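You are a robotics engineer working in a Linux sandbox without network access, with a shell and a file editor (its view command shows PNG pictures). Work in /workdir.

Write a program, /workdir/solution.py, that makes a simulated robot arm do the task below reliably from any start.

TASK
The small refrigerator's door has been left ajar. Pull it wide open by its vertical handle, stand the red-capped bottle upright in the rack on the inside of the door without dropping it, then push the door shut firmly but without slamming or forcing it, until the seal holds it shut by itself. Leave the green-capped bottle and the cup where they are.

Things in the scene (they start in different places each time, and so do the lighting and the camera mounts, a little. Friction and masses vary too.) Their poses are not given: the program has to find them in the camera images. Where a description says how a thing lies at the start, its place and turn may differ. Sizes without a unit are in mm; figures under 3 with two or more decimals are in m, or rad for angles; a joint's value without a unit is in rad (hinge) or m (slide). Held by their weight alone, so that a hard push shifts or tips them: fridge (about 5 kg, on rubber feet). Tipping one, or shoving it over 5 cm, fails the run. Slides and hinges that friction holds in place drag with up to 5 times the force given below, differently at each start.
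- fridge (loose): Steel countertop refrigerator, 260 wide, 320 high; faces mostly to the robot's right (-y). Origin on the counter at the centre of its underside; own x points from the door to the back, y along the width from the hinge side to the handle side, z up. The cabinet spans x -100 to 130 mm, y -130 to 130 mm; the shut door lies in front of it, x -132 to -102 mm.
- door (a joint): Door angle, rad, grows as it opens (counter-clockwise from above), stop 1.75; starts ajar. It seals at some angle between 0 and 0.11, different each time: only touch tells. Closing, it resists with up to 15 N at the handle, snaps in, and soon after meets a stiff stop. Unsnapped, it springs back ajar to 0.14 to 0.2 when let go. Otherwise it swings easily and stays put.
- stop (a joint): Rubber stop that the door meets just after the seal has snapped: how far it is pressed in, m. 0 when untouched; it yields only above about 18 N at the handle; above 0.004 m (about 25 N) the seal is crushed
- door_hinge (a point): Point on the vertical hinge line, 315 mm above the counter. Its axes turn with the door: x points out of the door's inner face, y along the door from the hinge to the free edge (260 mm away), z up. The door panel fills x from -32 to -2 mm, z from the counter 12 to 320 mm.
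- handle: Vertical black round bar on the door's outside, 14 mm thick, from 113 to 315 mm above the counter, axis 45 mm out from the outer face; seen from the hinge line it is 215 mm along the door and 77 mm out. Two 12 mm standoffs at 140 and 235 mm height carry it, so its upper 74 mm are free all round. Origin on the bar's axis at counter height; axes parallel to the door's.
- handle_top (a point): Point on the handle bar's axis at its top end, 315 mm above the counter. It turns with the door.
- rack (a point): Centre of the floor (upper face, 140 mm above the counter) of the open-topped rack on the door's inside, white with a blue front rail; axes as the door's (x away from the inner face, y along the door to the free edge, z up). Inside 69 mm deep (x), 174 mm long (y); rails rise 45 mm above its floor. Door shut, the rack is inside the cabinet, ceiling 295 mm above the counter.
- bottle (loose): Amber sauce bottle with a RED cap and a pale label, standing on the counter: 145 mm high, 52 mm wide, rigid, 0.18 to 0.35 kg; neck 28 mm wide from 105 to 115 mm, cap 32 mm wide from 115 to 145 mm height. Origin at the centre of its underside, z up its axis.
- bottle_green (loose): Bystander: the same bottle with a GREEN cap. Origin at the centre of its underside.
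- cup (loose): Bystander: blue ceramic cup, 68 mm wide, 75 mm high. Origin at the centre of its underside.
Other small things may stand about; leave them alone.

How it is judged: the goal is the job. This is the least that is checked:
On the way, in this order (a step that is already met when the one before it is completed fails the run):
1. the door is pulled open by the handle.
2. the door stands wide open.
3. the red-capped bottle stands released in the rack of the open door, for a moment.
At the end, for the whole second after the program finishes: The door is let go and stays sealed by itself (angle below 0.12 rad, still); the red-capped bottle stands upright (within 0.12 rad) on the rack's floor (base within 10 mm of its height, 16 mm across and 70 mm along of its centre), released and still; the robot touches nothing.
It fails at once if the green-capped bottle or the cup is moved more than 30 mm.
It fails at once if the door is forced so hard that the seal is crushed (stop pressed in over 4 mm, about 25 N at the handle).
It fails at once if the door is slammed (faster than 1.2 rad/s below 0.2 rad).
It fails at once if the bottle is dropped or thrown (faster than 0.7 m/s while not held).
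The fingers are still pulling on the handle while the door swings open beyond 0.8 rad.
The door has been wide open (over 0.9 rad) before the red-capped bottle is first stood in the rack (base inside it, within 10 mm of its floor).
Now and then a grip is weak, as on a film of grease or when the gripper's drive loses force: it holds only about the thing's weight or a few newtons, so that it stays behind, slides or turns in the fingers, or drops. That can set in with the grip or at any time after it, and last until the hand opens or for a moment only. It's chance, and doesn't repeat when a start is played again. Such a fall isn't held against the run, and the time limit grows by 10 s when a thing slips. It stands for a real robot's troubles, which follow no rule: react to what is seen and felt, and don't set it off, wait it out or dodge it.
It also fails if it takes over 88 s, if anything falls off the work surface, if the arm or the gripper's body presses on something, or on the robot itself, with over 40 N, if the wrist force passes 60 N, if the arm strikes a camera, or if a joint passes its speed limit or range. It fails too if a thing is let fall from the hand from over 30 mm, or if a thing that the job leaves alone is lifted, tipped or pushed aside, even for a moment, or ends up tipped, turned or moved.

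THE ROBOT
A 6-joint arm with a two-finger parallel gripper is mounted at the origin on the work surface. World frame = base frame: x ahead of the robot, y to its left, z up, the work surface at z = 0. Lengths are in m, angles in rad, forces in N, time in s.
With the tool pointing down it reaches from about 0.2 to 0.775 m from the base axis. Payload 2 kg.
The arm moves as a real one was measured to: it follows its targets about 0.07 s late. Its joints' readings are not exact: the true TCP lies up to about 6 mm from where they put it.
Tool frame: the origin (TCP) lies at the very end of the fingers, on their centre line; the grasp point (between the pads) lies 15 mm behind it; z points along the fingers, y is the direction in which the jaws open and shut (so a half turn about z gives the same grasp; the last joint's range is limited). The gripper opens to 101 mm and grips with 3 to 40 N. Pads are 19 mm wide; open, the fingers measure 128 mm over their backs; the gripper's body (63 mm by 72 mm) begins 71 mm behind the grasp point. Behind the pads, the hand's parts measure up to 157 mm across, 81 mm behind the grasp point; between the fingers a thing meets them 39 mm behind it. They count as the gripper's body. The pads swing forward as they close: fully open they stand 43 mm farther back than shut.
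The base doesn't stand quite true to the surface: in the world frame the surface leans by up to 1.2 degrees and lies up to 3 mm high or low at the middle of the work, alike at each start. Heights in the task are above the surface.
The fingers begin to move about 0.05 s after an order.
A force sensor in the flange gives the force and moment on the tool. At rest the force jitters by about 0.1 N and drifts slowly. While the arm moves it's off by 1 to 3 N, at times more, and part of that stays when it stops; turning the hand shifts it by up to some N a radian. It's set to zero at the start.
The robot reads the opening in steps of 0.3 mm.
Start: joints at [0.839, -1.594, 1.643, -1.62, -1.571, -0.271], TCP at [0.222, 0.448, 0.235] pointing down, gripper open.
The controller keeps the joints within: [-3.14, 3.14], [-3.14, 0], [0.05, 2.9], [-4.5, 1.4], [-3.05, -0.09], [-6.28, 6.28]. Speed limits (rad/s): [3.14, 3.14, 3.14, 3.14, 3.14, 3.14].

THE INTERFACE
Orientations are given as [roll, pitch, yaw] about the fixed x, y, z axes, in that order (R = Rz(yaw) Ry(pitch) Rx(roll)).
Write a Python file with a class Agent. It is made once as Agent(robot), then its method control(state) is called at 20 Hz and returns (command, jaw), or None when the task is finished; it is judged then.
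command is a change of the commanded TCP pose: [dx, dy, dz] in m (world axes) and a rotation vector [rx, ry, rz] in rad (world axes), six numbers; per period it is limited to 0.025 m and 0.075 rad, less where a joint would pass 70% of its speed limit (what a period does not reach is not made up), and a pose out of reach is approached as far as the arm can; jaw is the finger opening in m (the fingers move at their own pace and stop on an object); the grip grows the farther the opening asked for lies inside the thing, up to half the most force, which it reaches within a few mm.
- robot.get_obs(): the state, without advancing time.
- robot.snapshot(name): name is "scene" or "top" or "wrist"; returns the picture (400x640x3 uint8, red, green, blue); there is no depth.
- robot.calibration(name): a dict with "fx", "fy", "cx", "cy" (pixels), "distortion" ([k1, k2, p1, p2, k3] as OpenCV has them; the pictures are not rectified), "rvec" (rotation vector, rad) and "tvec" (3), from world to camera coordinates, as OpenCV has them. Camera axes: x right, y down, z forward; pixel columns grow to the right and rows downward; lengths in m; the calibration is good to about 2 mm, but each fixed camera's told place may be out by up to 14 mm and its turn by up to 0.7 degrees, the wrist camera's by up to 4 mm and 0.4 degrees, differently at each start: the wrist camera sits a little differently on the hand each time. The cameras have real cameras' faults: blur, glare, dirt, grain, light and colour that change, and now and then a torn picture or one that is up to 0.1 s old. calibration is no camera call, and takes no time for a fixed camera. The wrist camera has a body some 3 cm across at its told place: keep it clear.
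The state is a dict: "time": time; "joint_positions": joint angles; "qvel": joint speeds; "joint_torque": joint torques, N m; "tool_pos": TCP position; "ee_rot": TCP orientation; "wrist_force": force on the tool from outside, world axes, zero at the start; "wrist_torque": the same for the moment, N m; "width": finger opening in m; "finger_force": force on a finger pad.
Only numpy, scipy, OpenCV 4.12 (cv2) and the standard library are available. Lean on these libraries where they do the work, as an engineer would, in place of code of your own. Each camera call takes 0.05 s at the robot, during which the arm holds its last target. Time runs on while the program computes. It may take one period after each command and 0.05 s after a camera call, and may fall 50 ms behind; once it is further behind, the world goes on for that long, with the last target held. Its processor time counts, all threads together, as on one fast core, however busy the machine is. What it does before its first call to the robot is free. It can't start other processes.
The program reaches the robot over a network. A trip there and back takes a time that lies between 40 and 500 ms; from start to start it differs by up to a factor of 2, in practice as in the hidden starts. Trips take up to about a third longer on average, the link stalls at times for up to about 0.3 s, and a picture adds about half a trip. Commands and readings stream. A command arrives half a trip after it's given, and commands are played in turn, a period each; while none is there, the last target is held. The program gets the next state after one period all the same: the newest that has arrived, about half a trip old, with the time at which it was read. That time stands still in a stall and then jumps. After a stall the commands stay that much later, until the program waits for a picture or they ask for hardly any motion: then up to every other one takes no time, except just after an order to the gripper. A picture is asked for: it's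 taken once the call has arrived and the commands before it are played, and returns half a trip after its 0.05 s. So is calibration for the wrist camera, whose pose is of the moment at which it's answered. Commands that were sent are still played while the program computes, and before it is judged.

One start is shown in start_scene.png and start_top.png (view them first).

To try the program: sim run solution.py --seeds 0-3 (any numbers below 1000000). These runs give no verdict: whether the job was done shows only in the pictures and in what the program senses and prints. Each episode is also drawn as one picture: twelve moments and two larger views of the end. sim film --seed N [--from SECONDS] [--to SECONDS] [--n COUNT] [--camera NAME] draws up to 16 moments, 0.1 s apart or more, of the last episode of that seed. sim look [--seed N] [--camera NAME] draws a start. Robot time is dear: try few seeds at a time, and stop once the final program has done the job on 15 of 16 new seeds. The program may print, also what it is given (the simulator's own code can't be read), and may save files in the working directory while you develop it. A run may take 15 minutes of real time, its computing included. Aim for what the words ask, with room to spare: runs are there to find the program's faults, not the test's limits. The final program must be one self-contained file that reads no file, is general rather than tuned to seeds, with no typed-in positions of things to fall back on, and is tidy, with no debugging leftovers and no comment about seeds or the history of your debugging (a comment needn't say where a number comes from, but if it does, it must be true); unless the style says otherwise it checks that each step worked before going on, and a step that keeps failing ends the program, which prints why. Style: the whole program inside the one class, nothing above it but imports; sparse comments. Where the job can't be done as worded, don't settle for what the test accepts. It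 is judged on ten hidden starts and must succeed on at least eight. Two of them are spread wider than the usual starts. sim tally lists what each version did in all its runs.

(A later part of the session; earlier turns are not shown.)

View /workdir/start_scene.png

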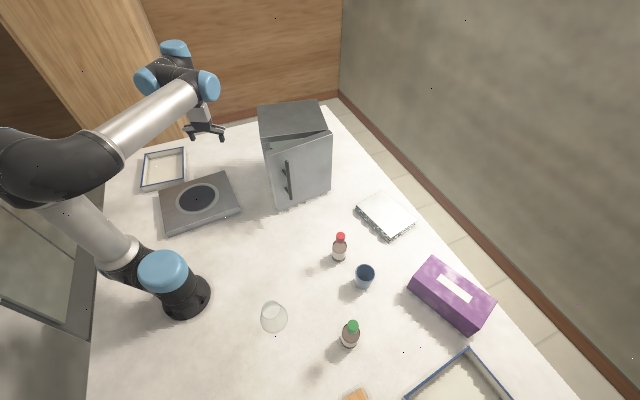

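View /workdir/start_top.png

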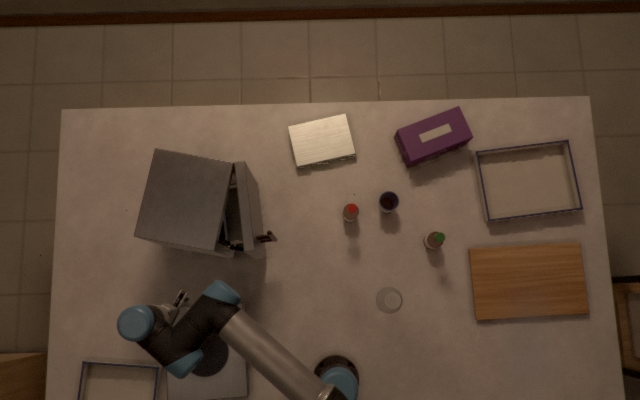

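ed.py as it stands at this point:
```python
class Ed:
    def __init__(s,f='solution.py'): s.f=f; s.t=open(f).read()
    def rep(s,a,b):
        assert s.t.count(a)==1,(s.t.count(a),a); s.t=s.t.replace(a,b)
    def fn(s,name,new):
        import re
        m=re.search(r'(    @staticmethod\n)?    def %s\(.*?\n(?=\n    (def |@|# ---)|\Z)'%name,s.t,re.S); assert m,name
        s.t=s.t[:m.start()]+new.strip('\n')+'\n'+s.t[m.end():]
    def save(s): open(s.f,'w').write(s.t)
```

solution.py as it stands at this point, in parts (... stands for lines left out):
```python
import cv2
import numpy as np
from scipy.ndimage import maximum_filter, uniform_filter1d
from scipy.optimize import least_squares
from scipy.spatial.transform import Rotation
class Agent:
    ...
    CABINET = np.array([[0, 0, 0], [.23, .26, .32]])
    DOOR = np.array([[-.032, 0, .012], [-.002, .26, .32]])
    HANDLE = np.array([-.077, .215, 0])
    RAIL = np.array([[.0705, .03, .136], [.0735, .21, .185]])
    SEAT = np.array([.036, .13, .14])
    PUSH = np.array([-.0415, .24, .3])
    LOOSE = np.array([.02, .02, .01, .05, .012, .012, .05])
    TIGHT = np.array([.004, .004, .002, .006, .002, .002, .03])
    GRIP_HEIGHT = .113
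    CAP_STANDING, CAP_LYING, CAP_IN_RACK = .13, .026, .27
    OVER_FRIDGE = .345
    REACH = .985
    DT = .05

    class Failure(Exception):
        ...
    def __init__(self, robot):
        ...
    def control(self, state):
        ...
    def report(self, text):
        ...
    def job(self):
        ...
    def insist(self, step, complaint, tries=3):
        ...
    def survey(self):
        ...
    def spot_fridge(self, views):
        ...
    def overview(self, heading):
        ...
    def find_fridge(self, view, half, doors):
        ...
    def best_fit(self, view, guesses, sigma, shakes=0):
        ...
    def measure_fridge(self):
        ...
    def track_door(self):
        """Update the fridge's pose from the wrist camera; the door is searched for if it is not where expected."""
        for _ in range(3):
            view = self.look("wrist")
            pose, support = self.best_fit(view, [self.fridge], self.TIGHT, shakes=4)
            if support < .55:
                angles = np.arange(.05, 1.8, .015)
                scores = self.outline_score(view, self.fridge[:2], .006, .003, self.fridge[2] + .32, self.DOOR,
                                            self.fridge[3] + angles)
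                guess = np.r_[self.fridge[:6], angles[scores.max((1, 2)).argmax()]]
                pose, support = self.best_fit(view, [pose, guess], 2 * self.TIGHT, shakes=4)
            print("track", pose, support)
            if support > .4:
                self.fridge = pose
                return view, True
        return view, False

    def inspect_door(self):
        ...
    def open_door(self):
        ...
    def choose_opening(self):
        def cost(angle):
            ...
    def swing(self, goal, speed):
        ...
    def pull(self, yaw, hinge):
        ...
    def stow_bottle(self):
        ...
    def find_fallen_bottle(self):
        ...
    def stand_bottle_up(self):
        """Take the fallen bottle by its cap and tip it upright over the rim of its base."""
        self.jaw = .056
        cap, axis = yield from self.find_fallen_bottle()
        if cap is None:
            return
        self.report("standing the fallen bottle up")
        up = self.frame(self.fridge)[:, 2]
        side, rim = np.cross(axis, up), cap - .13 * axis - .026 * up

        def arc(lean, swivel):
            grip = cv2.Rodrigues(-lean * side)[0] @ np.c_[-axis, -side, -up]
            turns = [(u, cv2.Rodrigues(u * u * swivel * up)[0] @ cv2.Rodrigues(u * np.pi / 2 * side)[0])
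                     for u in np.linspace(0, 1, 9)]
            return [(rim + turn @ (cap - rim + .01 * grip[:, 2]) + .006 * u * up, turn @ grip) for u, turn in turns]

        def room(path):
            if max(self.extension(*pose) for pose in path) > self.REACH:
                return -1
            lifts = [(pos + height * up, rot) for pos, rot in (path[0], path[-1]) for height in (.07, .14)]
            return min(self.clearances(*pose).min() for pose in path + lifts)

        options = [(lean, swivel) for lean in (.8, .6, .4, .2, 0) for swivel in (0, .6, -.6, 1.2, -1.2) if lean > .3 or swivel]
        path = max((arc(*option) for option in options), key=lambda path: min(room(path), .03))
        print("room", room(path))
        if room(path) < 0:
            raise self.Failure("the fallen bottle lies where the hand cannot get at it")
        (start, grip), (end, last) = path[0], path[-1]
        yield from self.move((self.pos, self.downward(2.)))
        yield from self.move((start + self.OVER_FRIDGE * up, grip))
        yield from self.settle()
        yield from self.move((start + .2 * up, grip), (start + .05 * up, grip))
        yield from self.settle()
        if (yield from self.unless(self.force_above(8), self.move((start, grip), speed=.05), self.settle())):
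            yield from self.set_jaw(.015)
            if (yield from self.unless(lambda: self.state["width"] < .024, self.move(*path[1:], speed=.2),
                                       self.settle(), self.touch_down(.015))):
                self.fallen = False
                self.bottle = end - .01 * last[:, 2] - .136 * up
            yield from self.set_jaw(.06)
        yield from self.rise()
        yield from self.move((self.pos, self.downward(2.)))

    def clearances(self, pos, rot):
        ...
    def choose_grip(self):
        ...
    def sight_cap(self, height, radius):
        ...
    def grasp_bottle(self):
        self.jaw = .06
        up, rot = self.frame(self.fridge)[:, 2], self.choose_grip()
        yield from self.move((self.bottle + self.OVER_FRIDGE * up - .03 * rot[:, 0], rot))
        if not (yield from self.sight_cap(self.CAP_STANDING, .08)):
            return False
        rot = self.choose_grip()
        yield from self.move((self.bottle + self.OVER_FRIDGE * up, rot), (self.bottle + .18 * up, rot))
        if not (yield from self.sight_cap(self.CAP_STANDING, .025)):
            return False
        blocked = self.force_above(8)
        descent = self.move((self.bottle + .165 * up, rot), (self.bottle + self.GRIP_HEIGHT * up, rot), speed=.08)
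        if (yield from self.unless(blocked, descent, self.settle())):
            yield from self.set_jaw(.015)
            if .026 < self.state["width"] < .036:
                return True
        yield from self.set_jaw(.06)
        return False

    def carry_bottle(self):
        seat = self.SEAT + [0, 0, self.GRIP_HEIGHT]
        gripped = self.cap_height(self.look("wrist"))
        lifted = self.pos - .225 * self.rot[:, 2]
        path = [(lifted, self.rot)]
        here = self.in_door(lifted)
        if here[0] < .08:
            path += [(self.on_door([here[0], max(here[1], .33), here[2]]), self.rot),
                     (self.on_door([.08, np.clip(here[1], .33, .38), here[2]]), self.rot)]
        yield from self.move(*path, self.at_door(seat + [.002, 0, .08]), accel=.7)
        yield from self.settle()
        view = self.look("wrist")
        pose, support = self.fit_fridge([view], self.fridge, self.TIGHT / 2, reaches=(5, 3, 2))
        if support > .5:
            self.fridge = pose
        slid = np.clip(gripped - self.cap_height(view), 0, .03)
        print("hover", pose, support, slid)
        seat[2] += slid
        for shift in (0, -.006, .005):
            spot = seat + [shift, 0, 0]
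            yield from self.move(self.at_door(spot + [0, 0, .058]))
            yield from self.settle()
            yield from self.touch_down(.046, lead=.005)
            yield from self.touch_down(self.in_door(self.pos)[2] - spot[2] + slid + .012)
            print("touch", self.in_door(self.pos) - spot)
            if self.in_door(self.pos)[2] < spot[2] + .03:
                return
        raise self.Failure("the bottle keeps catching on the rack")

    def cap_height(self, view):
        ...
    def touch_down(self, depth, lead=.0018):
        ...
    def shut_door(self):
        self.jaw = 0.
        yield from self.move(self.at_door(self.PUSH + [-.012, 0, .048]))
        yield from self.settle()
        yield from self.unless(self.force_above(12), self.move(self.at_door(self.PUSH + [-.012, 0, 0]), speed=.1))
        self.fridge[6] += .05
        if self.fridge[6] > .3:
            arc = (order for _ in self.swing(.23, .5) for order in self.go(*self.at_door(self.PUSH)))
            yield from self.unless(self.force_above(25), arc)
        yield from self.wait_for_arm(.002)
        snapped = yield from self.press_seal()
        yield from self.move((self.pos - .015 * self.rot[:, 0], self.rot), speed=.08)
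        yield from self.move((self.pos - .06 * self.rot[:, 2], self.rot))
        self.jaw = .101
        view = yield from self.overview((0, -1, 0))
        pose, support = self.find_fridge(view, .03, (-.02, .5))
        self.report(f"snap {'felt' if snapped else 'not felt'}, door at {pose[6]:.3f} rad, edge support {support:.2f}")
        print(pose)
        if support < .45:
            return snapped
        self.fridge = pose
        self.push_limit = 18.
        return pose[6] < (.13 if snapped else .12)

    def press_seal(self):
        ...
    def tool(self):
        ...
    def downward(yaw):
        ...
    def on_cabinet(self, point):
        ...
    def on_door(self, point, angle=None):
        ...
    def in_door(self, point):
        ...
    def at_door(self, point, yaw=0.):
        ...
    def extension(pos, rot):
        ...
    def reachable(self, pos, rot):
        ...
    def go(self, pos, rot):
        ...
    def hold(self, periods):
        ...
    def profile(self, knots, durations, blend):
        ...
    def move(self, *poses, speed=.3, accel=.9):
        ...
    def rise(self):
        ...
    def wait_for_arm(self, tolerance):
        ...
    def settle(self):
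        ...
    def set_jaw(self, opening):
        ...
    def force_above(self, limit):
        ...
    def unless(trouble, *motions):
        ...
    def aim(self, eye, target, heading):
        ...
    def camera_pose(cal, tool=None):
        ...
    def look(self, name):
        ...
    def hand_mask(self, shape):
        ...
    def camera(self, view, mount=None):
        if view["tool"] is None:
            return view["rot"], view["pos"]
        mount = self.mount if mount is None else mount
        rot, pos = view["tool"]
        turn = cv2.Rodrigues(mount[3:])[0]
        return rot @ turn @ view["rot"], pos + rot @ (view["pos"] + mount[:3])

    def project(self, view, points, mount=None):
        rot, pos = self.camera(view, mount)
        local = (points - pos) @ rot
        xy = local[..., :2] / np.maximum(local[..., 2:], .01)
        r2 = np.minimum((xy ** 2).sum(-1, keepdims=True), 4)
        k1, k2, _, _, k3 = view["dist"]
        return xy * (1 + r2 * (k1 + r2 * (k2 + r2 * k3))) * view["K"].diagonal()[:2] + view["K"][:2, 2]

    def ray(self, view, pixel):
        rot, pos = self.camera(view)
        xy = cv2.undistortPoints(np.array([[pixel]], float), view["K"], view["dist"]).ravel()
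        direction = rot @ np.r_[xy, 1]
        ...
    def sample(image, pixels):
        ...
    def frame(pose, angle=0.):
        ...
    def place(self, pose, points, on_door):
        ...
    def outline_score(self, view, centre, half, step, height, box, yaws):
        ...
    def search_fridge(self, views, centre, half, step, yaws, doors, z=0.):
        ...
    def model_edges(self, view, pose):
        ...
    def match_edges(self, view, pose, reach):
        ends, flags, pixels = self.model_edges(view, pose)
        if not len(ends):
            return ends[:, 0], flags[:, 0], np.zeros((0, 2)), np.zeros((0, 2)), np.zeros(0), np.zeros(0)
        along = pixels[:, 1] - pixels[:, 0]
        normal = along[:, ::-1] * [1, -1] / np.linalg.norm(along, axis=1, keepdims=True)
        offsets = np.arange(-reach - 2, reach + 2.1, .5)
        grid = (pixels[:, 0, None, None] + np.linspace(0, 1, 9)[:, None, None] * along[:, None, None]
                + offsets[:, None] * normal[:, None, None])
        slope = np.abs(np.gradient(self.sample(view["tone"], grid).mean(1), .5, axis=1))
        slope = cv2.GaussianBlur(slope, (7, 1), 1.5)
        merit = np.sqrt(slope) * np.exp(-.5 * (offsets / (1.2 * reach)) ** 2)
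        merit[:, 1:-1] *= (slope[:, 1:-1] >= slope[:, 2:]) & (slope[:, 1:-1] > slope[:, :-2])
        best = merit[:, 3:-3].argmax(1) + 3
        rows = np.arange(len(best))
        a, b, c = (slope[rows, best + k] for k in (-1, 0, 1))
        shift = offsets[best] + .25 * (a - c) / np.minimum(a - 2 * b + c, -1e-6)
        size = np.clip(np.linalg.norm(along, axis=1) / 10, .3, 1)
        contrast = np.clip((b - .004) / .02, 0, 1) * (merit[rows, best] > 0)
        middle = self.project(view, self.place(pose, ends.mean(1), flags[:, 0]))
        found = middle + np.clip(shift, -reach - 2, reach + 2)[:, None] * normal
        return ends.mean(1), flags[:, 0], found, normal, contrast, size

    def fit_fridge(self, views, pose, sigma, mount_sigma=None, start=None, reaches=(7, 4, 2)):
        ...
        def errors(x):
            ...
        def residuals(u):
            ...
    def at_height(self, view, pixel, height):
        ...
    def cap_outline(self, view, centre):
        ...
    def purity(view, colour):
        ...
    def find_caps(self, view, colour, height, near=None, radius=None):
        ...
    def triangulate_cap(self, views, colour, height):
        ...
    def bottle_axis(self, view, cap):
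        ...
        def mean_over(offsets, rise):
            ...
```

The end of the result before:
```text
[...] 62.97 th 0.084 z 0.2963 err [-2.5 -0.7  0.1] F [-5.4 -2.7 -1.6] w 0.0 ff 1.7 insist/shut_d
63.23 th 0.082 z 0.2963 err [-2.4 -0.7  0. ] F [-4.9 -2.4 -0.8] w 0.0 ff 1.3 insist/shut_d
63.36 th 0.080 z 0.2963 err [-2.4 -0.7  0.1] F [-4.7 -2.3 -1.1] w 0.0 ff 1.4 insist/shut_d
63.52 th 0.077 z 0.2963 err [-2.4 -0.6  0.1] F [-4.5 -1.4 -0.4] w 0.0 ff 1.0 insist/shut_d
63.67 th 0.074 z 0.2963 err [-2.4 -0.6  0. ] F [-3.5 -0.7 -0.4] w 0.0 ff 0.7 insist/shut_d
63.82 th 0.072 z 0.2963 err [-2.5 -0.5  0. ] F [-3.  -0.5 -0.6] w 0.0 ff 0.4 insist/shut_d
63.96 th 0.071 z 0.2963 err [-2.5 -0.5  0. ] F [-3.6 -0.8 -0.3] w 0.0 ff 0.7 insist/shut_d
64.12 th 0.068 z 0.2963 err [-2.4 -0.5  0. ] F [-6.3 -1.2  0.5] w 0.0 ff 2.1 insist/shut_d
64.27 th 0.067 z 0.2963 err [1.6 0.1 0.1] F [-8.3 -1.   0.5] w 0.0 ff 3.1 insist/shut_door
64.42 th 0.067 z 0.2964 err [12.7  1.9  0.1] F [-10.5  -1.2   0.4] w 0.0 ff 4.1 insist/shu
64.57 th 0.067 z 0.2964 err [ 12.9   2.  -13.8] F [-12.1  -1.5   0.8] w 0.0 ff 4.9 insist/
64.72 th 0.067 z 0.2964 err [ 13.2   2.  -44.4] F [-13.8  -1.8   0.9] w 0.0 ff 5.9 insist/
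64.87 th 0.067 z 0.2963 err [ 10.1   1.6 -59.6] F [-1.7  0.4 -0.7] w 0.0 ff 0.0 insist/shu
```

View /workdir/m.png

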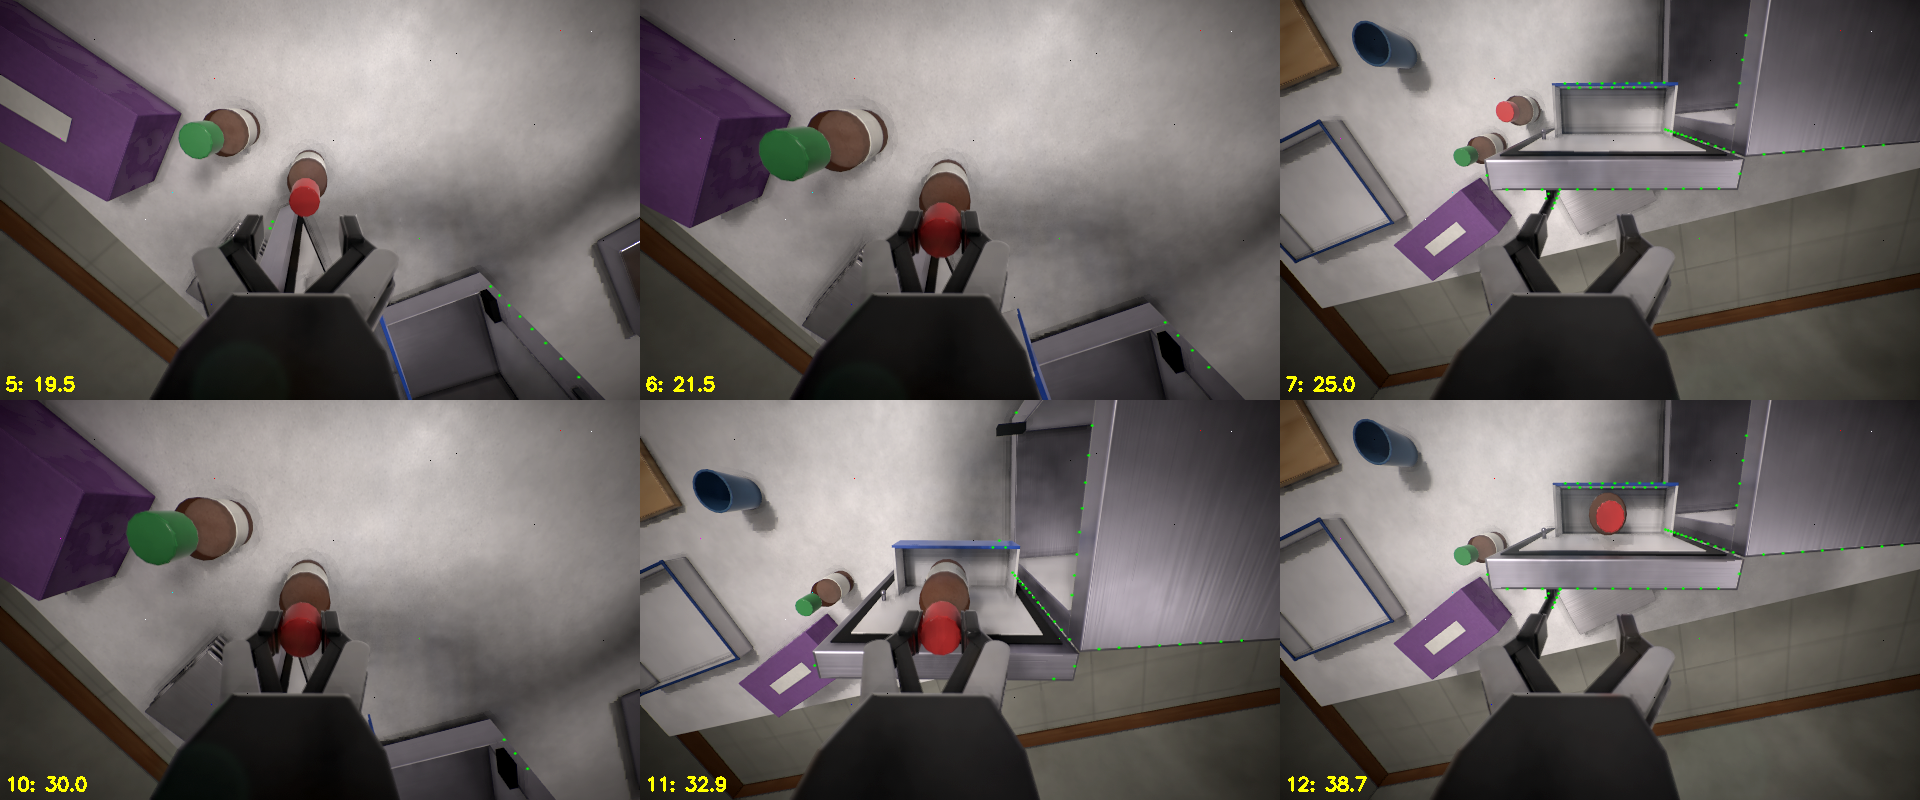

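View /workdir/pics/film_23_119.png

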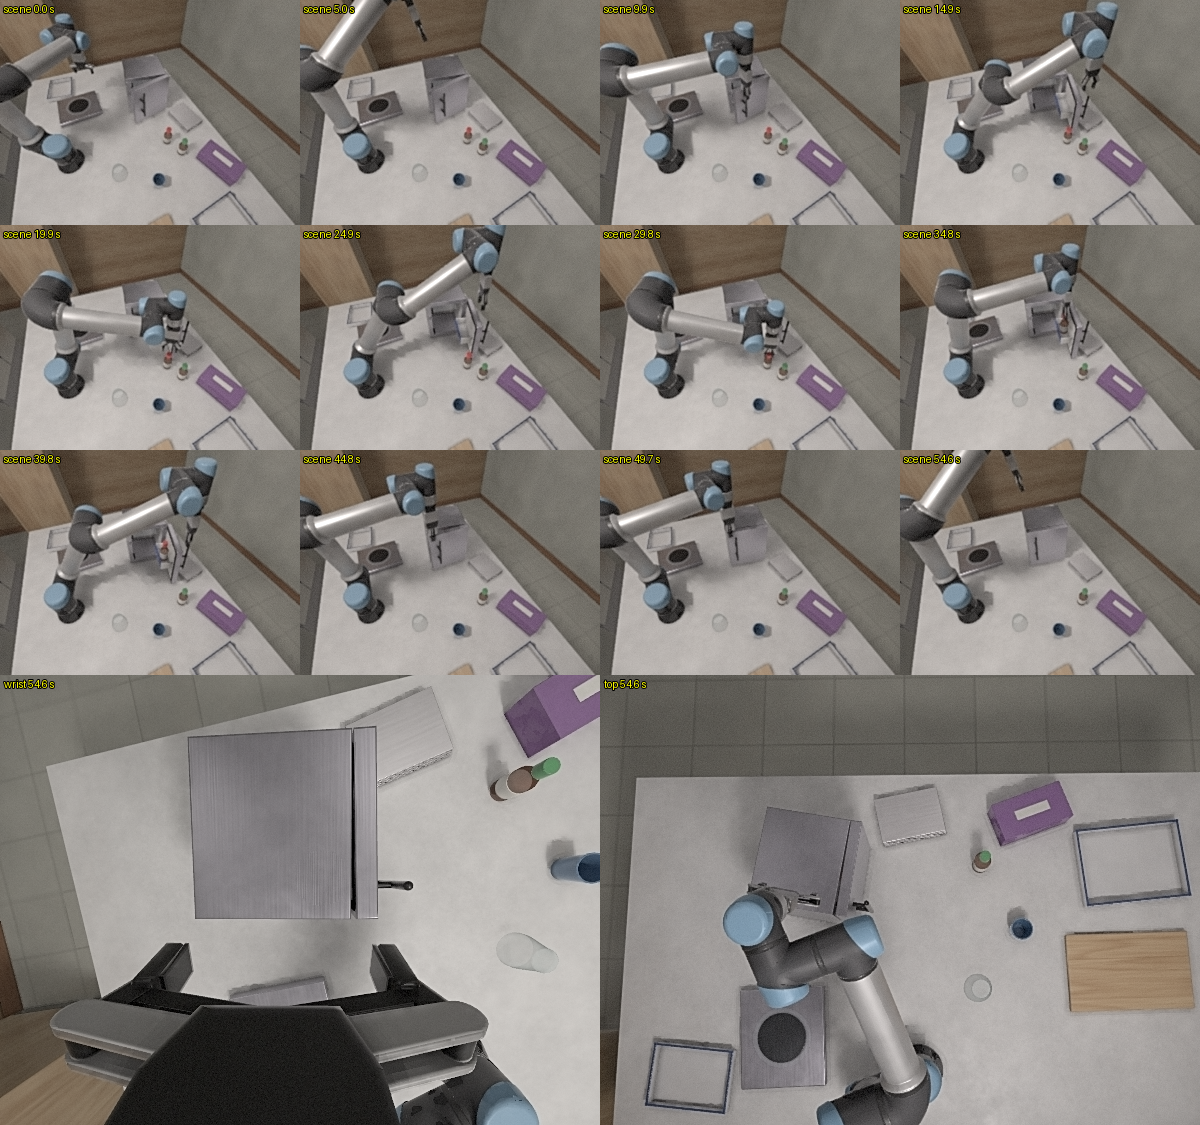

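```bash
cd /workdir; python3 - <<'E'
from ed import *
import re
e=Ed()
e.t=re.sub(r'(?m)^ +print\((?!f"\{self\.state).*\n','',e.t)
e.rep("GRIP_HEIGHT = .113","GRIP_HEIGHT = .115")
e.rep("- spot[2] + slid + .012)","- spot[2] + slid + .016)")
e.rep("""            yield from self.set_jaw(.015)
            if .026 < self.state["width"] < .036:
                return True
        yield from self.set_jaw(.06)
        return False
""","""            for _ in range(3):
                yield from self.set_jaw(.015)
                self.gripped_at = self.cap_height(self.look("wrist"))
                if not .026 < self.state["width"] < .036:
                    break
                if self.state["finger_force"] > 14:
                    return True
                self.report("weak grip, gripping anew")
                yield from self.set_jaw(.05)
        yield from self.set_jaw(.06)
        return False
""")
e.rep("""        gripped = self.cap_height(self.look("wrist"))
""","")
e.rep("np.clip(gripped - ","np.clip(self.gripped_at - ")
e.rep("return pose[6] < (.13 if snapped else .12)","return pose[6] < .125")
e.fn('project','''
    def project(self, view, points, mount=None):
        rot, pos = self.camera(view, mount)
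        local = np.maximum((points - pos) @ rot, [-np.inf, -np.inf, .01]).reshape(-1, 3)
        pixels = cv2.projectPoints(local, np.zeros(3), np.zeros(3), view["K"], view["dist"])[0]
        return pixels.reshape(*points.shape[:-1], 2)
''')
e.rep("""        middle = self.project(view, self.place(pose, ends.mean(1), flags[:, 0]))
""","""        middle = self.project(view, self.place(pose, ends.mean(1), flags[:, 0]))
""")
e.save()
E
cat solution.py; wc solution.py
```

```text
import cv2
import numpy as np
from scipy.ndimage import maximum_filter, uniform_filter1d
from scipy.optimize import least_squares
from scipy.spatial.transform import Rotation


class Agent:
    # A fridge pose is: hinge foot x, y, z, yaw, lean about x and y, door angle.
    # Its parts are given from the hinge foot, in the cabinet's or the door's axes.
    CABINET = np.array([[0, 0, 0], [.23, .26, .32]])
    DOOR = np.array([[-.032, 0, .012], [-.002, .26, .32]])
    HANDLE = np.array([-.077, .215, 0])
    RAIL = np.array([[.0705, .03, .136], [.0735, .21, .185]])
    SEAT = np.array([.036, .13, .14])
    PUSH = np.array([-.0415, .24, .3])
    LOOSE = np.array([.02, .02, .01, .05, .012, .012, .05])
    TIGHT = np.array([.004, .004, .002, .006, .002, .002, .03])
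    GRIP_HEIGHT = .115
    CAP_STANDING, CAP_LYING, CAP_IN_RACK = .13, .026, .27
    OVER_FRIDGE = .345
    REACH = .985
    DT = .05

    class Failure(Exception):
        pass

    def __init__(self, robot):
        cv2.setNumThreads(1)
        self.robot = robot
        self.mount = np.zeros(6)
        self.jaw = .101
        self.steps = self.job()

    def control(self, state):
        self.state = state
        try:
            return next(self.steps, None)
        except self.Failure as why:
            self.report(f"gave up: {why}")
            return None

    def report(self, text):
        print(f"{self.state['time']:5.1f} s  {text}")

    def job(self):
        self.rot, self.pos = self.tool()
        self.survey()
        yield from self.rise()
        yield from self.insist(self.measure_fridge, "the fridge cannot be made out")
        yield from self.insist(self.open_door, "the door does not open")
        yield from self.insist(self.stow_bottle, "the bottle does not get into the rack", tries=4)
        self.push_limit = 16.
        yield from self.insist(self.shut_door, "the door does not seal")
        self.report("done")

    def insist(self, step, complaint, tries=3):
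        for _ in range(tries):
            if (yield from step()):
                return
        raise self.Failure(complaint)

    # ---- finding the fridge

    def survey(self):
        self.cal = {name: self.robot.calibration(name) for name in ("top", "scene", "wrist")}
        self.cal_tool = self.tool()
        top, scene = self.look("top"), self.look("scene")
        self.fridge = self.spot_fridge([top, scene])
        self.bottle = self.triangulate_cap([top, scene], "red", self.CAP_STANDING)[1]
        self.green = self.triangulate_cap([top, scene], "green", self.CAP_STANDING)[1]
        self.fallen = False
        if self.bottle is None:
            raise self.Failure("no red cap in sight")

    def spot_fridge(self, views):
        return self.search_fridge(views, (.6, .2), .3, .004, np.pi / 2 + np.arange(-.8, .81, .035), (.1, .8))

    def overview(self, heading):
        target = self.on_cabinet(np.array([.07, .15, .32]) + .06 * np.array(heading))
        yield from self.aim(self.on_cabinet((.04, .2, .7)), target, self.frame(self.fridge) @ heading)
        return self.look("wrist")

    def find_fridge(self, view, half, doors):
        yaws = self.fridge[3] + np.arange(-.15, .151, .015)
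        pose = self.search_fridge([view], self.fridge[:2], half, .003, yaws, doors, self.fridge[2])
        pose[4:6] = self.fridge[4:6]
        return self.best_fit(view, [pose, self.fridge], self.LOOSE, shakes=10)

    def best_fit(self, view, guesses, sigma, shakes=0):
        """Fit from each guess, then from shaken copies of the best, to get clear of look-alike edges."""
        fits = [self.fit_fridge([view], guess, sigma) for guess in guesses]
        for shake in np.random.default_rng(0).normal(size=(shakes, 7)) * [.004, .004, .003, .02, 0, 0, .025]:
            pose, support = max(fits, key=lambda fit: fit[1])
            if support > .9:
                break
            start = pose + shake
            start[4:6] = guesses[0][4:6]
            fits.append(self.fit_fridge([view], guesses[0], sigma, start=start, reaches=(5, 3, 2)))
        return max(fits, key=lambda fit: fit[1])

    def measure_fridge(self):
        """Two views a quarter turn apart give the fridge's pose and the wrist camera's true place."""
        first = yield from self.overview((1, 0, 0))
        self.fridge, support = self.find_fridge(first, .06, (.1, .8))
        second = yield from self.overview((0, -1, 0))
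        self.fridge, support = self.fit_fridge([first, second], self.fridge, self.LOOSE, [.003] * 3 + [.005] * 3,
                                               reaches=(7, 5, 3, 2))
        self.report(f"fridge at {self.fridge[:2].round(3)}, door at {self.fridge[6]:.2f} rad, edge support {support:.2f}")
        if support < .5:
            self.mount = np.zeros(6)
            self.fridge = self.spot_fridge([first, second, self.look("scene")])
        return support >= .5

    def track_door(self):
        """Update the fridge's pose from the wrist camera; the door is searched for if it is not where expected."""
        for _ in range(3):
            view = self.look("wrist")
            pose, support = self.best_fit(view, [self.fridge], self.TIGHT, shakes=4)
            if support < .55:
                angles = np.arange(.05, 1.8, .015)
                scores = self.outline_score(view, self.fridge[:2], .006, .003, self.fridge[2] + .32, self.DOOR,
                                            self.fridge[3] + angles)
                guess = np.r_[self.fridge[:6], angles[scores.max((1, 2)).argmax()]]
                pose, support = self.best_fit(view, [pose, guess], 2 * self.TIGHT, shakes=4)
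            if support > .4:
                self.fridge = pose
                return view, True
        return view, False

    def inspect_door(self):
        yield from self.move(self.at_door([-.04, .16, .37]))
        yield from self.settle()
        view, seen = self.track_door()
        if not seen:
            self.fridge, support = self.find_fridge((yield from self.overview((1, 0, 0))), .04, (0, 1.75))
            if support < .4:
                raise self.Failure("lost sight of the door")
        return view

    # ---- opening

    def open_door(self):
        self.jaw = .044
        grip, yaw = self.HANDLE + [0, 0, .283], -np.pi / 2
        yield from self.move(self.at_door(grip + [0, .025, .06], yaw))
        yield from self.settle()
        hinge = self.fridge[:2]
        self.track_door()
        yield from self.move(self.at_door(grip + [0, 0, .055], yaw))
        yield from self.settle()
        blocked = self.force_above(12)
        clear = yield from self.unless(blocked, self.move(self.at_door(grip, yaw), speed=.08), self.settle())
        if clear:
            yield from self.set_jaw(.0133)
            if self.state["finger_force"] > 1:
                strained = self.force_above(22)
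                yield from self.unless(lambda: strained() or self.state["finger_force"] < .1,
                                       self.pull(yaw, (hinge + self.fridge[:2]) / 2))
                yield from self.wait_for_arm(.004)
            yield from self.set_jaw(.044)
        yield from self.rise()
        yield from self.inspect_door()
        self.report(f"door at {self.fridge[6]:.2f} rad")
        return self.fridge[6] > 1.05

    def choose_opening(self):
        def cost(angle):
            room = np.linalg.norm((self.on_door([-.017, .26, 0], angle) - self.bottle)[:2])
            extension = self.extension(self.on_door(self.HANDLE + [0, 0, self.OVER_FRIDGE], angle), self.downward(0))
            return abs(angle - 1.4) + 20 * max(0, .12 - room) + 100 * max(0, extension - self.REACH)
        return min(np.arange(1.14, 1.63, .02), key=cost)

    def swing(self, goal, speed):
        for angle in self.profile([self.fridge[6], goal], [abs(goal - self.fridge[6]) / speed], .8):
            self.fridge[6] = angle[0]
            yield

    def pull(self, yaw, hinge):
        """Follow the handle's arc about hinge, giving way to forces along the door."""
        self.fridge[:2] = hinge
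        point = self.in_door(self.pos)
        rest = self.state["wrist_force"] @ self.rot[:, 0]
        give = 0.
        for _ in self.swing(self.choose_opening(), .4):
            load = rest - self.state["wrist_force"] @ self.tool()[0][:, 0]
            give = np.clip(give + .0004 * self.DT * (load - np.clip(load, -3, 3)), -.006, .006)
            yield from self.go(*self.at_door(point + [0, give, 0], yaw))

    # ---- the bottle

    def stow_bottle(self):
        if self.fallen:
            yield from self.stand_bottle_up()
        if not self.fallen and (yield from self.grasp_bottle()):
            if not (yield from self.unless(lambda: self.state["width"] < .024, self.carry_bottle())):
                self.report("the bottle slipped out")
            yield from self.set_jaw(.056)
        yield from self.rise()
        view = yield from self.inspect_door()
        for _, foot in self.find_caps(view, "red", self.CAP_IN_RACK, self.on_door(self.SEAT * [1, 1, 0]), .09)[:1]:
            across, along, _ = self.in_door(foot) - self.SEAT
            self.report(f"cap seen {1000 * across:.0f} mm across and {1000 * along:.0f} mm along from its place in the rack")
            if abs(across) > .017:
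                raise self.Failure("the bottle leans on the rack's rail")
            return True
        views = [view, self.look("top"), self.look("scene")]
        standing, lying = (self.triangulate_cap(views, "red", h) for h in (self.CAP_STANDING, self.CAP_LYING))
        if max(standing[0], lying[0]) > 0:
            self.fallen = lying[0] > standing[0]
            self.bottle = (lying if self.fallen else standing)[1]
        return False

    def find_fallen_bottle(self):
        """The cap's middle and the direction from base to cap, once the bottle has stopped rolling."""
        up = self.frame(self.fridge)[:, 2]
        for _ in range(8):
            before = self.bottle
            yield from self.move((self.bottle + self.OVER_FRIDGE * up - .05 * self.rot[:, 0], self.rot))
            view = yield from self.sight_cap(self.CAP_LYING, .15)
            if view is None:
                break
            if np.linalg.norm(self.bottle - before) < .004:
                cap = self.bottle + self.CAP_LYING * up
                return cap, self.bottle_axis(view, cap)
        return None, None

    def stand_bottle_up(self):
        """Take the fallen bottle by its cap and tip it upright over the rim of its base."""
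        self.jaw = .056
        cap, axis = yield from self.find_fallen_bottle()
        if cap is None:
            return
        self.report("standing the fallen bottle up")
        up = self.frame(self.fridge)[:, 2]
        side, rim = np.cross(axis, up), cap - .13 * axis - .026 * up

        def arc(lean, swivel):
            grip = cv2.Rodrigues(-lean * side)[0] @ np.c_[-axis, -side, -up]
            turns = [(u, cv2.Rodrigues(u * u * swivel * up)[0] @ cv2.Rodrigues(u * np.pi / 2 * side)[0])
                     for u in np.linspace(0, 1, 9)]
            return [(rim + turn @ (cap - rim + .01 * grip[:, 2]) + .006 * u * up, turn @ grip) for u, turn in turns]

        def room(path):
            if max(self.extension(*pose) for pose in path) > self.REACH:
                return -1
            lifts = [(pos + height * up, rot) for pos, rot in (path[0], path[-1]) for height in (.07, .14)]
            return min(self.clearances(*pose).min() for pose in path + lifts)

        options = [(lean, swivel) for lean in (.8, .6, .4, .2, 0) for swivel in (0, .6, -.6, 1.2, -1.2) if lean > .3 or swivel]
        path = max((arc(*option) for option in options), key=lambda path: min(room(path), .03))
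        if room(path) < 0:
            raise self.Failure("the fallen bottle lies where the hand cannot get at it")
        (start, grip), (end, last) = path[0], path[-1]
        yield from self.move((self.pos, self.downward(2.)))
        yield from self.move((start + self.OVER_FRIDGE * up, grip))
        yield from self.settle()
        yield from self.move((start + .2 * up, grip), (start + .05 * up, grip))
        yield from self.settle()
        if (yield from self.unless(self.force_above(8), self.move((start, grip), speed=.05), self.settle())):
            yield from self.set_jaw(.015)
            if (yield from self.unless(lambda: self.state["width"] < .024, self.move(*path[1:], speed=.2),
                                       self.settle(), self.touch_down(.015))):
                self.fallen = False
                self.bottle = end - .01 * last[:, 2] - .136 * up
            yield from self.set_jaw(.06)
        yield from self.rise()
        yield from self.move((self.pos, self.downward(2.)))

    def clearances(self, pos, rot):
        """Rough gaps from the hand, its camera and the wrist to the fridge, the green bottle and the counter."""
        balls = np.array([[0, .03, -.015, .016], [0, -.03, -.015, .016], [0, .042, -.06, .022], [0, -.042, -.06, .022],
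                          [0, 0, -.11, .045], [0, 0, -.18, .045], [0, 0, -.25, .06], [0, 0, -.33, .1],
                          [.081, .013, -.174, .025]])
        centres, radii = pos + balls[:, :3] @ rot.T, balls[:, 3]
        rack = np.array([[0, .03, .13], [.075, .235, .2]])
        handle = self.HANDLE + [[-.007, -.007, .11], [.045, .007, .315]]
        gaps = [(centres[:, 2] - radii)[4:] - .02]
        for box, on_door in ((self.CABINET, 0), (self.DOOR, 1), (rack, 1), (handle, 1)):
            local = (centres - self.fridge[:3]) @ self.frame(self.fridge, self.fridge[6] * on_door)
            gaps.append(np.linalg.norm(local - np.clip(local, *box), axis=1) - radii)
        if self.green is not None:
            apart = np.linalg.norm((centres - self.green)[:, :2], axis=1)
            gaps.append(np.hypot(apart, np.maximum(centres[:, 2] - .12, 0)) - .033 - radii)
        return np.concatenate(gaps)

    def choose_grip(self):
        """The upright hand's orientation at the cap: near the one needed at the rack, but clear of the neighbours."""
        options = []
        for turn in np.arange(-1.6, 2.1, .1):
            rot = self.at_door(self.SEAT, turn)[1]
            gaps = self.clearances(self.bottle - self.GRIP_HEIGHT * rot[:, 2], rot)
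            options.append((abs(turn) + 100 * np.maximum(.04 - gaps, 0).sum(), gaps.min(), rot))
        _, room, rot = min(options, key=lambda option: option[0])
        if room < -.012:
            raise self.Failure("the bottle stands where the hand cannot get at it")
        return rot

    def sight_cap(self, height, radius):
        yield from self.settle()
        for _ in range(2):
            view = self.look("wrist")
            caps = self.find_caps(view, "red", height, self.bottle, radius)
            if caps:
                self.bottle = caps[0][1]
                return view
        return None

    def grasp_bottle(self):
        self.jaw = .06
        up, rot = self.frame(self.fridge)[:, 2], self.choose_grip()
        yield from self.move((self.bottle + self.OVER_FRIDGE * up - .03 * rot[:, 0], rot))
< truncated lines 313-588 >
...     return free

    def camera(self, view, mount=None):
        if view["tool"] is None:
            return view["rot"], view["pos"]
        mount = self.mount if mount is None else mount
        rot, pos = view["tool"]
        turn = cv2.Rodrigues(mount[3:])[0]
        return rot @ turn @ view["rot"], pos + rot @ (view["pos"] + mount[:3])

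    def project(self, view, points, mount=None):
        rot, pos = self.camera(view, mount)
        local = np.maximum((points - pos) @ rot, [-np.inf, -np.inf, .01]).reshape(-1, 3)
        pixels = cv2.projectPoints(local, np.zeros(3), np.zeros(3), view["K"], view["dist"])[0]
        return pixels.reshape(*points.shape[:-1], 2)

    def ray(self, view, pixel):
        rot, pos = self.camera(view)
        xy = cv2.undistortPoints(np.array([[pixel]], float), view["K"], view["dist"]).ravel()
        direction = rot @ np.r_[xy, 1]
        return pos, direction / np.linalg.norm(direction)

    @staticmethod
    def sample(image, pixels):
        flat = pixels.reshape(len(pixels), -1, 2).astype(np.float32)
        return cv2.remap(image, flat, None, cv2.INTER_LINEAR).reshape(pixels.shape[:-1])

    # ---- fridge

    @staticmethod
    def frame(pose, angle=0.):
        lean = cv2.Rodrigues(np.array([pose[4], pose[5], 0.]))[0]
        return lean @ cv2.Rodrigues(np.array([0., 0., pose[3] + angle]))[0]

    def place(self, pose, points, on_door):
        return pose[:3] + np.where(on_door, points @ self.frame(pose, pose[6]).T, points @ self.frame(pose).T)

    def outline_score(self, view, centre, half, step, height, box, yaws):
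        """Edge support for a box's top outline, for every hinge position on a grid and every yaw."""
        n = int((half + .36) / step)
        axis = np.arange(-n, n + 1) * step
        gx, gy = np.meshgrid(axis + centre[0], axis + centre[1])
        pixels = self.project(view, np.dstack([gx, gy, np.full_like(gx, height)]))
        flat = cv2.GaussianBlur(self.sample(view["tone"], pixels), (0, 0), .6)
        seen = cv2.erode(self.sample(view["free"], pixels), np.ones((5, 5), np.uint8))
        dx, dy = (cv2.Sobel(flat, -1, *order) * seen / 8 for order in ((1, 0), (0, 1)))
        m = int(half / step)
        (x0, y0), (x1, y1) = box[:, :2]
        pieces = []
        for length, start, along_x, sides in ((x1 - x0, x0, True, (y0, y1)), (y1 - y0, y0, False, (x0, x1))):
            count = max(1, round(length / .03))
            for u in start + (np.arange(count) + .5) * length / count:
                pieces += [(along_x, (u, side) if along_x else (side, u)) for side in sides]
        scores = np.zeros((len(yaws), 2 * m + 1, 2 * m + 1), np.float32)
        r = round(.015 / step)
        for score, yaw in zip(scores, yaws):
            c, s = float(np.cos(yaw)), float(np.sin(yaw))
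            support = {}
            for along_x, (ux, uy) in ((True, (c, s)), (False, (-s, c))):
                line = np.zeros((2 * r + 1, 2 * r + 1), np.float32)
                cv2.line(line, (round(r - r * ux), round(r - r * uy)), (round(r + r * ux), round(r + r * uy)), 1)
                g = np.abs(cv2.filter2D(dy * ux - dx * uy, -1, line / line.sum()))
                support[along_x] = cv2.blur(g / (g + .03), (2, 2))
            for along_x, (x, y) in pieces:
                i, j = n + round((s * x + c * y) / step), n + round((c * x - s * y) / step)
                score += support[along_x][i - m:i + m + 1, j - m:j + m + 1]
        return scores

    def search_fridge(self, views, centre, half, step, yaws, doors, z=0.):
        """The pose whose top outline the views support most; several views may disagree by a few cells."""
        turn = yaws[1] - yaws[0]
        low, high = round(doors[0] / turn), round(doors[1] / turn)
        headings, span = yaws[0] + turn * np.arange(low, len(yaws) + high), high - low + 1
        total = 0
        for view in views:
            cabinet = self.outline_score(view, centre, half, step, z + .32, self.CABINET, yaws)
            door = self.outline_score(view, centre, half, step, z + .32, self.DOOR, headings)
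            score = np.array([cabinet[k] + door[k:k + span].max(0) for k in range(len(yaws))])
            total = total + (score if len(views) == 1 else maximum_filter(score, (3, 9, 9)) + .1 * score)
        k, i, j = np.unravel_index(total.argmax(), total.shape)
        angle = (low + door[k:k + span, i, j].argmax()) * turn
        m = total.shape[1] // 2
        return np.array([centre[0] + (j - m) * step, centre[1] + (i - m) * step, z, yaws[k], 0, 0, angle])

    def model_edges(self, view, pose):
        """Short visible pieces of the fridge's edges: their two ends, and whether they turn with the door."""
        eye = self.camera(view)[1]
        lines = []
        for box, on_door in ((self.CABINET, False), (self.DOOR, True), (self.RAIL, True)):
            local_eye = (eye - pose[:3]) @ self.frame(pose, pose[6] * on_door)
            (x0, y0, z0), (x1, y1, z1) = box + [[.0004, .0004, 0], [-.0004, -.0004, -.0004]]
            ring = [(x0, y0), (x1, y0), (x1, y1), (x0, y1)]
            faces_eye = [local_eye[1] < y0, local_eye[0] > x1, local_eye[1] > y1, local_eye[0] < x0]
            for k in range(4):
                a, b = ring[k], ring[(k + 1) % 4]
                if box is self.RAIL:
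                    height = z0 if faces_eye[k] else z1
                    lines += [((*a, height), (*b, height), True)] * (k % 2)
                    continue
                # A top edge with its face in sight is faint, and the ceiling and the gasket run close beside it.
                if not faces_eye[k] or k != (1 if on_door else 3):
                    lines.append(((*a, z1), (*b, z1), on_door))
                elif not on_door:
                    lines.append(((x0, y0 + .025, .295), (x0, y1 - .025, .295), False))
                if faces_eye[k] != faces_eye[k - 1] and not (on_door and faces_eye[1] and k in (1, 2)):
                    lines.append(((*a, z0 + .03), (*a, z1), on_door))
        knob = self.HANDLE + [0, 0, .308]
        sight = (eye - pose[:3]) @ self.frame(pose, pose[6]) - knob
        side = .007 * np.array([-sight[1], sight[0], 0]) / np.hypot(*sight[:2])
        lines += [(knob + sign * side - [0, 0, .185], knob + sign * side, True) for sign in (1, -1)]
        crown = np.cross(sight / np.linalg.norm(sight), side)
        for a in np.linspace(0, np.pi, 7):
            point, tangent = knob + np.cos(a) * side + np.sin(a) * crown, np.cos(a) * crown - np.sin(a) * side
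            lines.append((point - .5 * tangent, point + .5 * tangent, True))
        ends, flags = [], []
        for a, b, on_door in lines:
            count = max(1, round(np.linalg.norm(np.subtract(a, b)) / .02))
            knots = np.linspace(a, b, 2 * count + 3)[1:-1:2]
            ends.append(np.stack([knots[:-1], knots[1:]], 1))
            flags += [on_door] * count
        ends, flags = np.concatenate(ends), np.array(flags)[:, None, None]
        world = self.place(pose, ends, flags)
        pixels = self.project(view, world)
        keep = self.sample(view["free"], pixels).all(1) & (np.linalg.norm(pixels[:, 0] - pixels[:, 1], axis=1) > 1.2)
        keep &= ((pixels > 8) & (pixels < [632, 392])).all((1, 2))
        for box, angle in ((self.CABINET, 0.), (self.DOOR, pose[6])):
            rot = self.frame(pose, angle)
            start, sight = (world - pose[:3]) @ rot, (eye - world) @ rot
            t = ((box + [[.0015], [-.0015]])[:, None, None] - start) / sight
            keep &= ~(np.maximum(t.min(0).max(-1), 0) < np.minimum(t.max(0).min(-1), 1)).any(1)
        return ends[keep], flags[keep], pixels[keep]

    def match_edges(self, view, pose, reach):
        ends, flags, pixels = self.model_edges(view, pose)
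        if not len(ends):
            return ends[:, 0], flags[:, 0], np.zeros((0, 2)), np.zeros((0, 2)), np.zeros(0), np.zeros(0)
        along = pixels[:, 1] - pixels[:, 0]
        normal = along[:, ::-1] * [1, -1] / np.linalg.norm(along, axis=1, keepdims=True)
        offsets = np.arange(-reach - 2, reach + 2.1, .5)
        grid = (pixels[:, 0, None, None] + np.linspace(0, 1, 9)[:, None, None] * along[:, None, None]
                + offsets[:, None] * normal[:, None, None])
        slope = np.abs(np.gradient(self.sample(view["tone"], grid).mean(1), .5, axis=1))
        slope = cv2.GaussianBlur(slope, (7, 1), 1.5)
        merit = np.sqrt(slope) * np.exp(-.5 * (offsets / (1.2 * reach)) ** 2)
        merit[:, 1:-1] *= (slope[:, 1:-1] >= slope[:, 2:]) & (slope[:, 1:-1] > slope[:, :-2])
        best = merit[:, 3:-3].argmax(1) + 3
        rows = np.arange(len(best))
        a, b, c = (slope[rows, best + k] for k in (-1, 0, 1))
        shift = offsets[best] + .25 * (a - c) / np.minimum(a - 2 * b + c, -1e-6)
        size = np.clip(np.linalg.norm(along, axis=1) / 10, .3, 1)
        contrast = np.clip((b - .004) / .02, 0, 1) * (merit[rows, best] > 0)
        middle = self.project(view, self.place(pose, ends.mean(1), flags[:, 0]))
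        found = middle + np.clip(shift, -reach - 2, reach + 2)[:, None] * normal
        return ends.mean(1), flags[:, 0], found, normal, contrast, size

    def fit_fridge(self, views, pose, sigma, mount_sigma=None, start=None, reaches=(7, 4, 2)):
        """Refine the pose, and optionally the wrist camera's mount, on image edges; also gives the edge support."""
        prior = np.r_[pose, self.mount] if mount_sigma is not None else pose
        sigma = np.r_[sigma, mount_sigma] if mount_sigma is not None else np.asarray(sigma)
        x = prior if start is None else start

        def errors(x):
            mount = x[7:] if len(x) > 7 else None
            return np.concatenate([((self.project(view, self.place(x[:7], points, flags), mount) - found) * normal).sum(1)
                                   for view, (points, flags, found, normal, _, _) in zip(views, matches)])

        def residuals(u):
            e = errors(prior + u * sigma) / scale
            return np.r_[weight * scale * np.sign(e) * np.sqrt(np.log1p(e * e)), u]

        for reach in reaches:
            matches = [self.match_edges(view, x[:7], reach) for view in views]
            contrast, size = (np.concatenate([match[k] for match in matches]) for k in (4, 5))
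            weight, scale = contrast * np.sqrt(size), reach / 3
            x = prior + sigma * least_squares(residuals, (x - prior) / sigma, method="lm", ftol=1e-4).x
            if len(x) > 7:
                self.mount = x[7:]
        good = (np.abs(errors(x)) < 1.2) & (contrast > .3)
        on_door = np.concatenate([m[1][:, 0] for m in matches])
        return x[:7], min(size[part & good].sum() / max(size[part].sum(), 5) for part in (on_door, ~on_door))

    # ---- bottles

    def at_height(self, view, pixel, height):
        eye, direction = self.ray(view, pixel)
        up = self.frame(self.fridge)[:, 2]
        return eye + direction * (height - (eye - self.fridge[:3]) @ up) / (direction @ up)

    def cap_outline(self, view, centre):
        a = np.linspace(0, 2 * np.pi, 20, endpoint=False)
        rims = np.concatenate([np.c_[.016 * np.cos(a), .016 * np.sin(a), np.full(20, z)] for z in (-.015, .015)])
        return cv2.convexHull(self.project(view, centre + rims @ self.frame(self.fridge).T).astype(np.float32))

    @staticmethod
    def purity(view, colour):
        r, g, b = cv2.split(cv2.GaussianBlur(cv2.medianBlur(view["image"], 3).astype(np.float32), (0, 0), .6))
        excess = np.minimum(r - 2 * g + b, r - 2 * b + g) if colour == "red" else 1.5 * np.minimum(g - r, g - b)
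        return excess / (r + g + b + 30)

    def find_caps(self, view, colour, height, near=None, radius=None):
        """Caps of this colour whose size fits this height, best first: (score, point on the counter beneath)."""
        purity, lift = self.purity(view, colour), height * self.frame(self.fridge)[:, 2]
        found = []
        for level in (.06, .09, .13, .18, .24, .31, .4):
            mask = cv2.morphologyEx((purity > level).astype(np.uint8), cv2.MORPH_OPEN, np.ones((3, 3), np.uint8))
            _, labels, stats, centres = cv2.connectedComponentsWithStats(mask)
            for k in np.flatnonzero((stats[:, 4] >= 20) & (stats[:, 4] < 4000)):
                cap = self.at_height(view, centres[k], height)
                if np.linalg.norm(cap - lift - near) > radius if near is not None else not .2 < np.hypot(*cap[:2]) < .85:
                    continue
                m = cv2.moments(self.cap_outline(view, cap))
                cap = 2 * cap - self.at_height(view, (m["m10"] / m["m00"], m["m01"] / m["m00"]), height)
                model = np.zeros(mask.shape, np.uint8)
                inside = cv2.fillConvexPoly(model, np.int32(self.cap_outline(view, cap) * 16), 1, shift=4) > 0
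                common = np.count_nonzero(labels[inside] == k)
                overlap = common / (stats[k, 4] + np.count_nonzero(inside) - common)
                if overlap > .45:
                    found.append((overlap ** 2 * np.median(purity[inside]), cap - lift))
        best = []
        for cap in sorted(found, key=lambda cap: -cap[0]):
            if all(np.linalg.norm(cap[1] - other[1]) > .03 for other in best):
                best.append(cap)
        return best

    def triangulate_cap(self, views, colour, height):
        """The cap at this height that the views agree on most: (score, point on the counter beneath)."""
        sightings = [self.find_caps(view, colour, height) for view in views]
        best = (0, None)
        for _, point in sum(sightings, []):
            votes = [max(((score * np.exp(-np.sum((other - point) ** 2) / .05 ** 2), other) for score, other in caps),
                         key=lambda vote: vote[0]) for caps in sightings if caps]
            weights, points = zip(*votes)
            if sum(weights) > best[0]:
                best = sum(weights), np.average(points, axis=0, weights=weights)
        return best

    def bottle_axis(self, view, cap):
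        """Direction from base to cap of a lying bottle: the one that lays its amber parts on amber."""
        r, g, b = cv2.split(cv2.GaussianBlur(view["image"].astype(np.float32), (0, 0), 1))
        amber = (r - (g + b) / 2) / (r + g + b + 30)
        level, angles = self.frame(self.fridge), np.arange(0, 2 * np.pi, .03)
        axes = np.c_[np.cos(angles), np.sin(angles), 0 * angles] @ level.T
        sides = np.cross(axes, level[:, 2])

        def mean_over(offsets, rise):
            along, across = np.meshgrid([.03, .036, .042, .048, .12, .126], offsets)
            points = cap - along.reshape(-1, 1, 1) * axes + across.reshape(-1, 1, 1) * sides + rise * level[:, 2]
            return self.sample(amber, self.project(view, points)).mean(0)

        score = mean_over(np.linspace(-.022, .022, 9), .01) - mean_over([-.038, -.032, .032, .038], 0)
        return axes[uniform_filter1d(score, 5, mode="wrap").argmax()]
  838  5104 43454 solution.py
```

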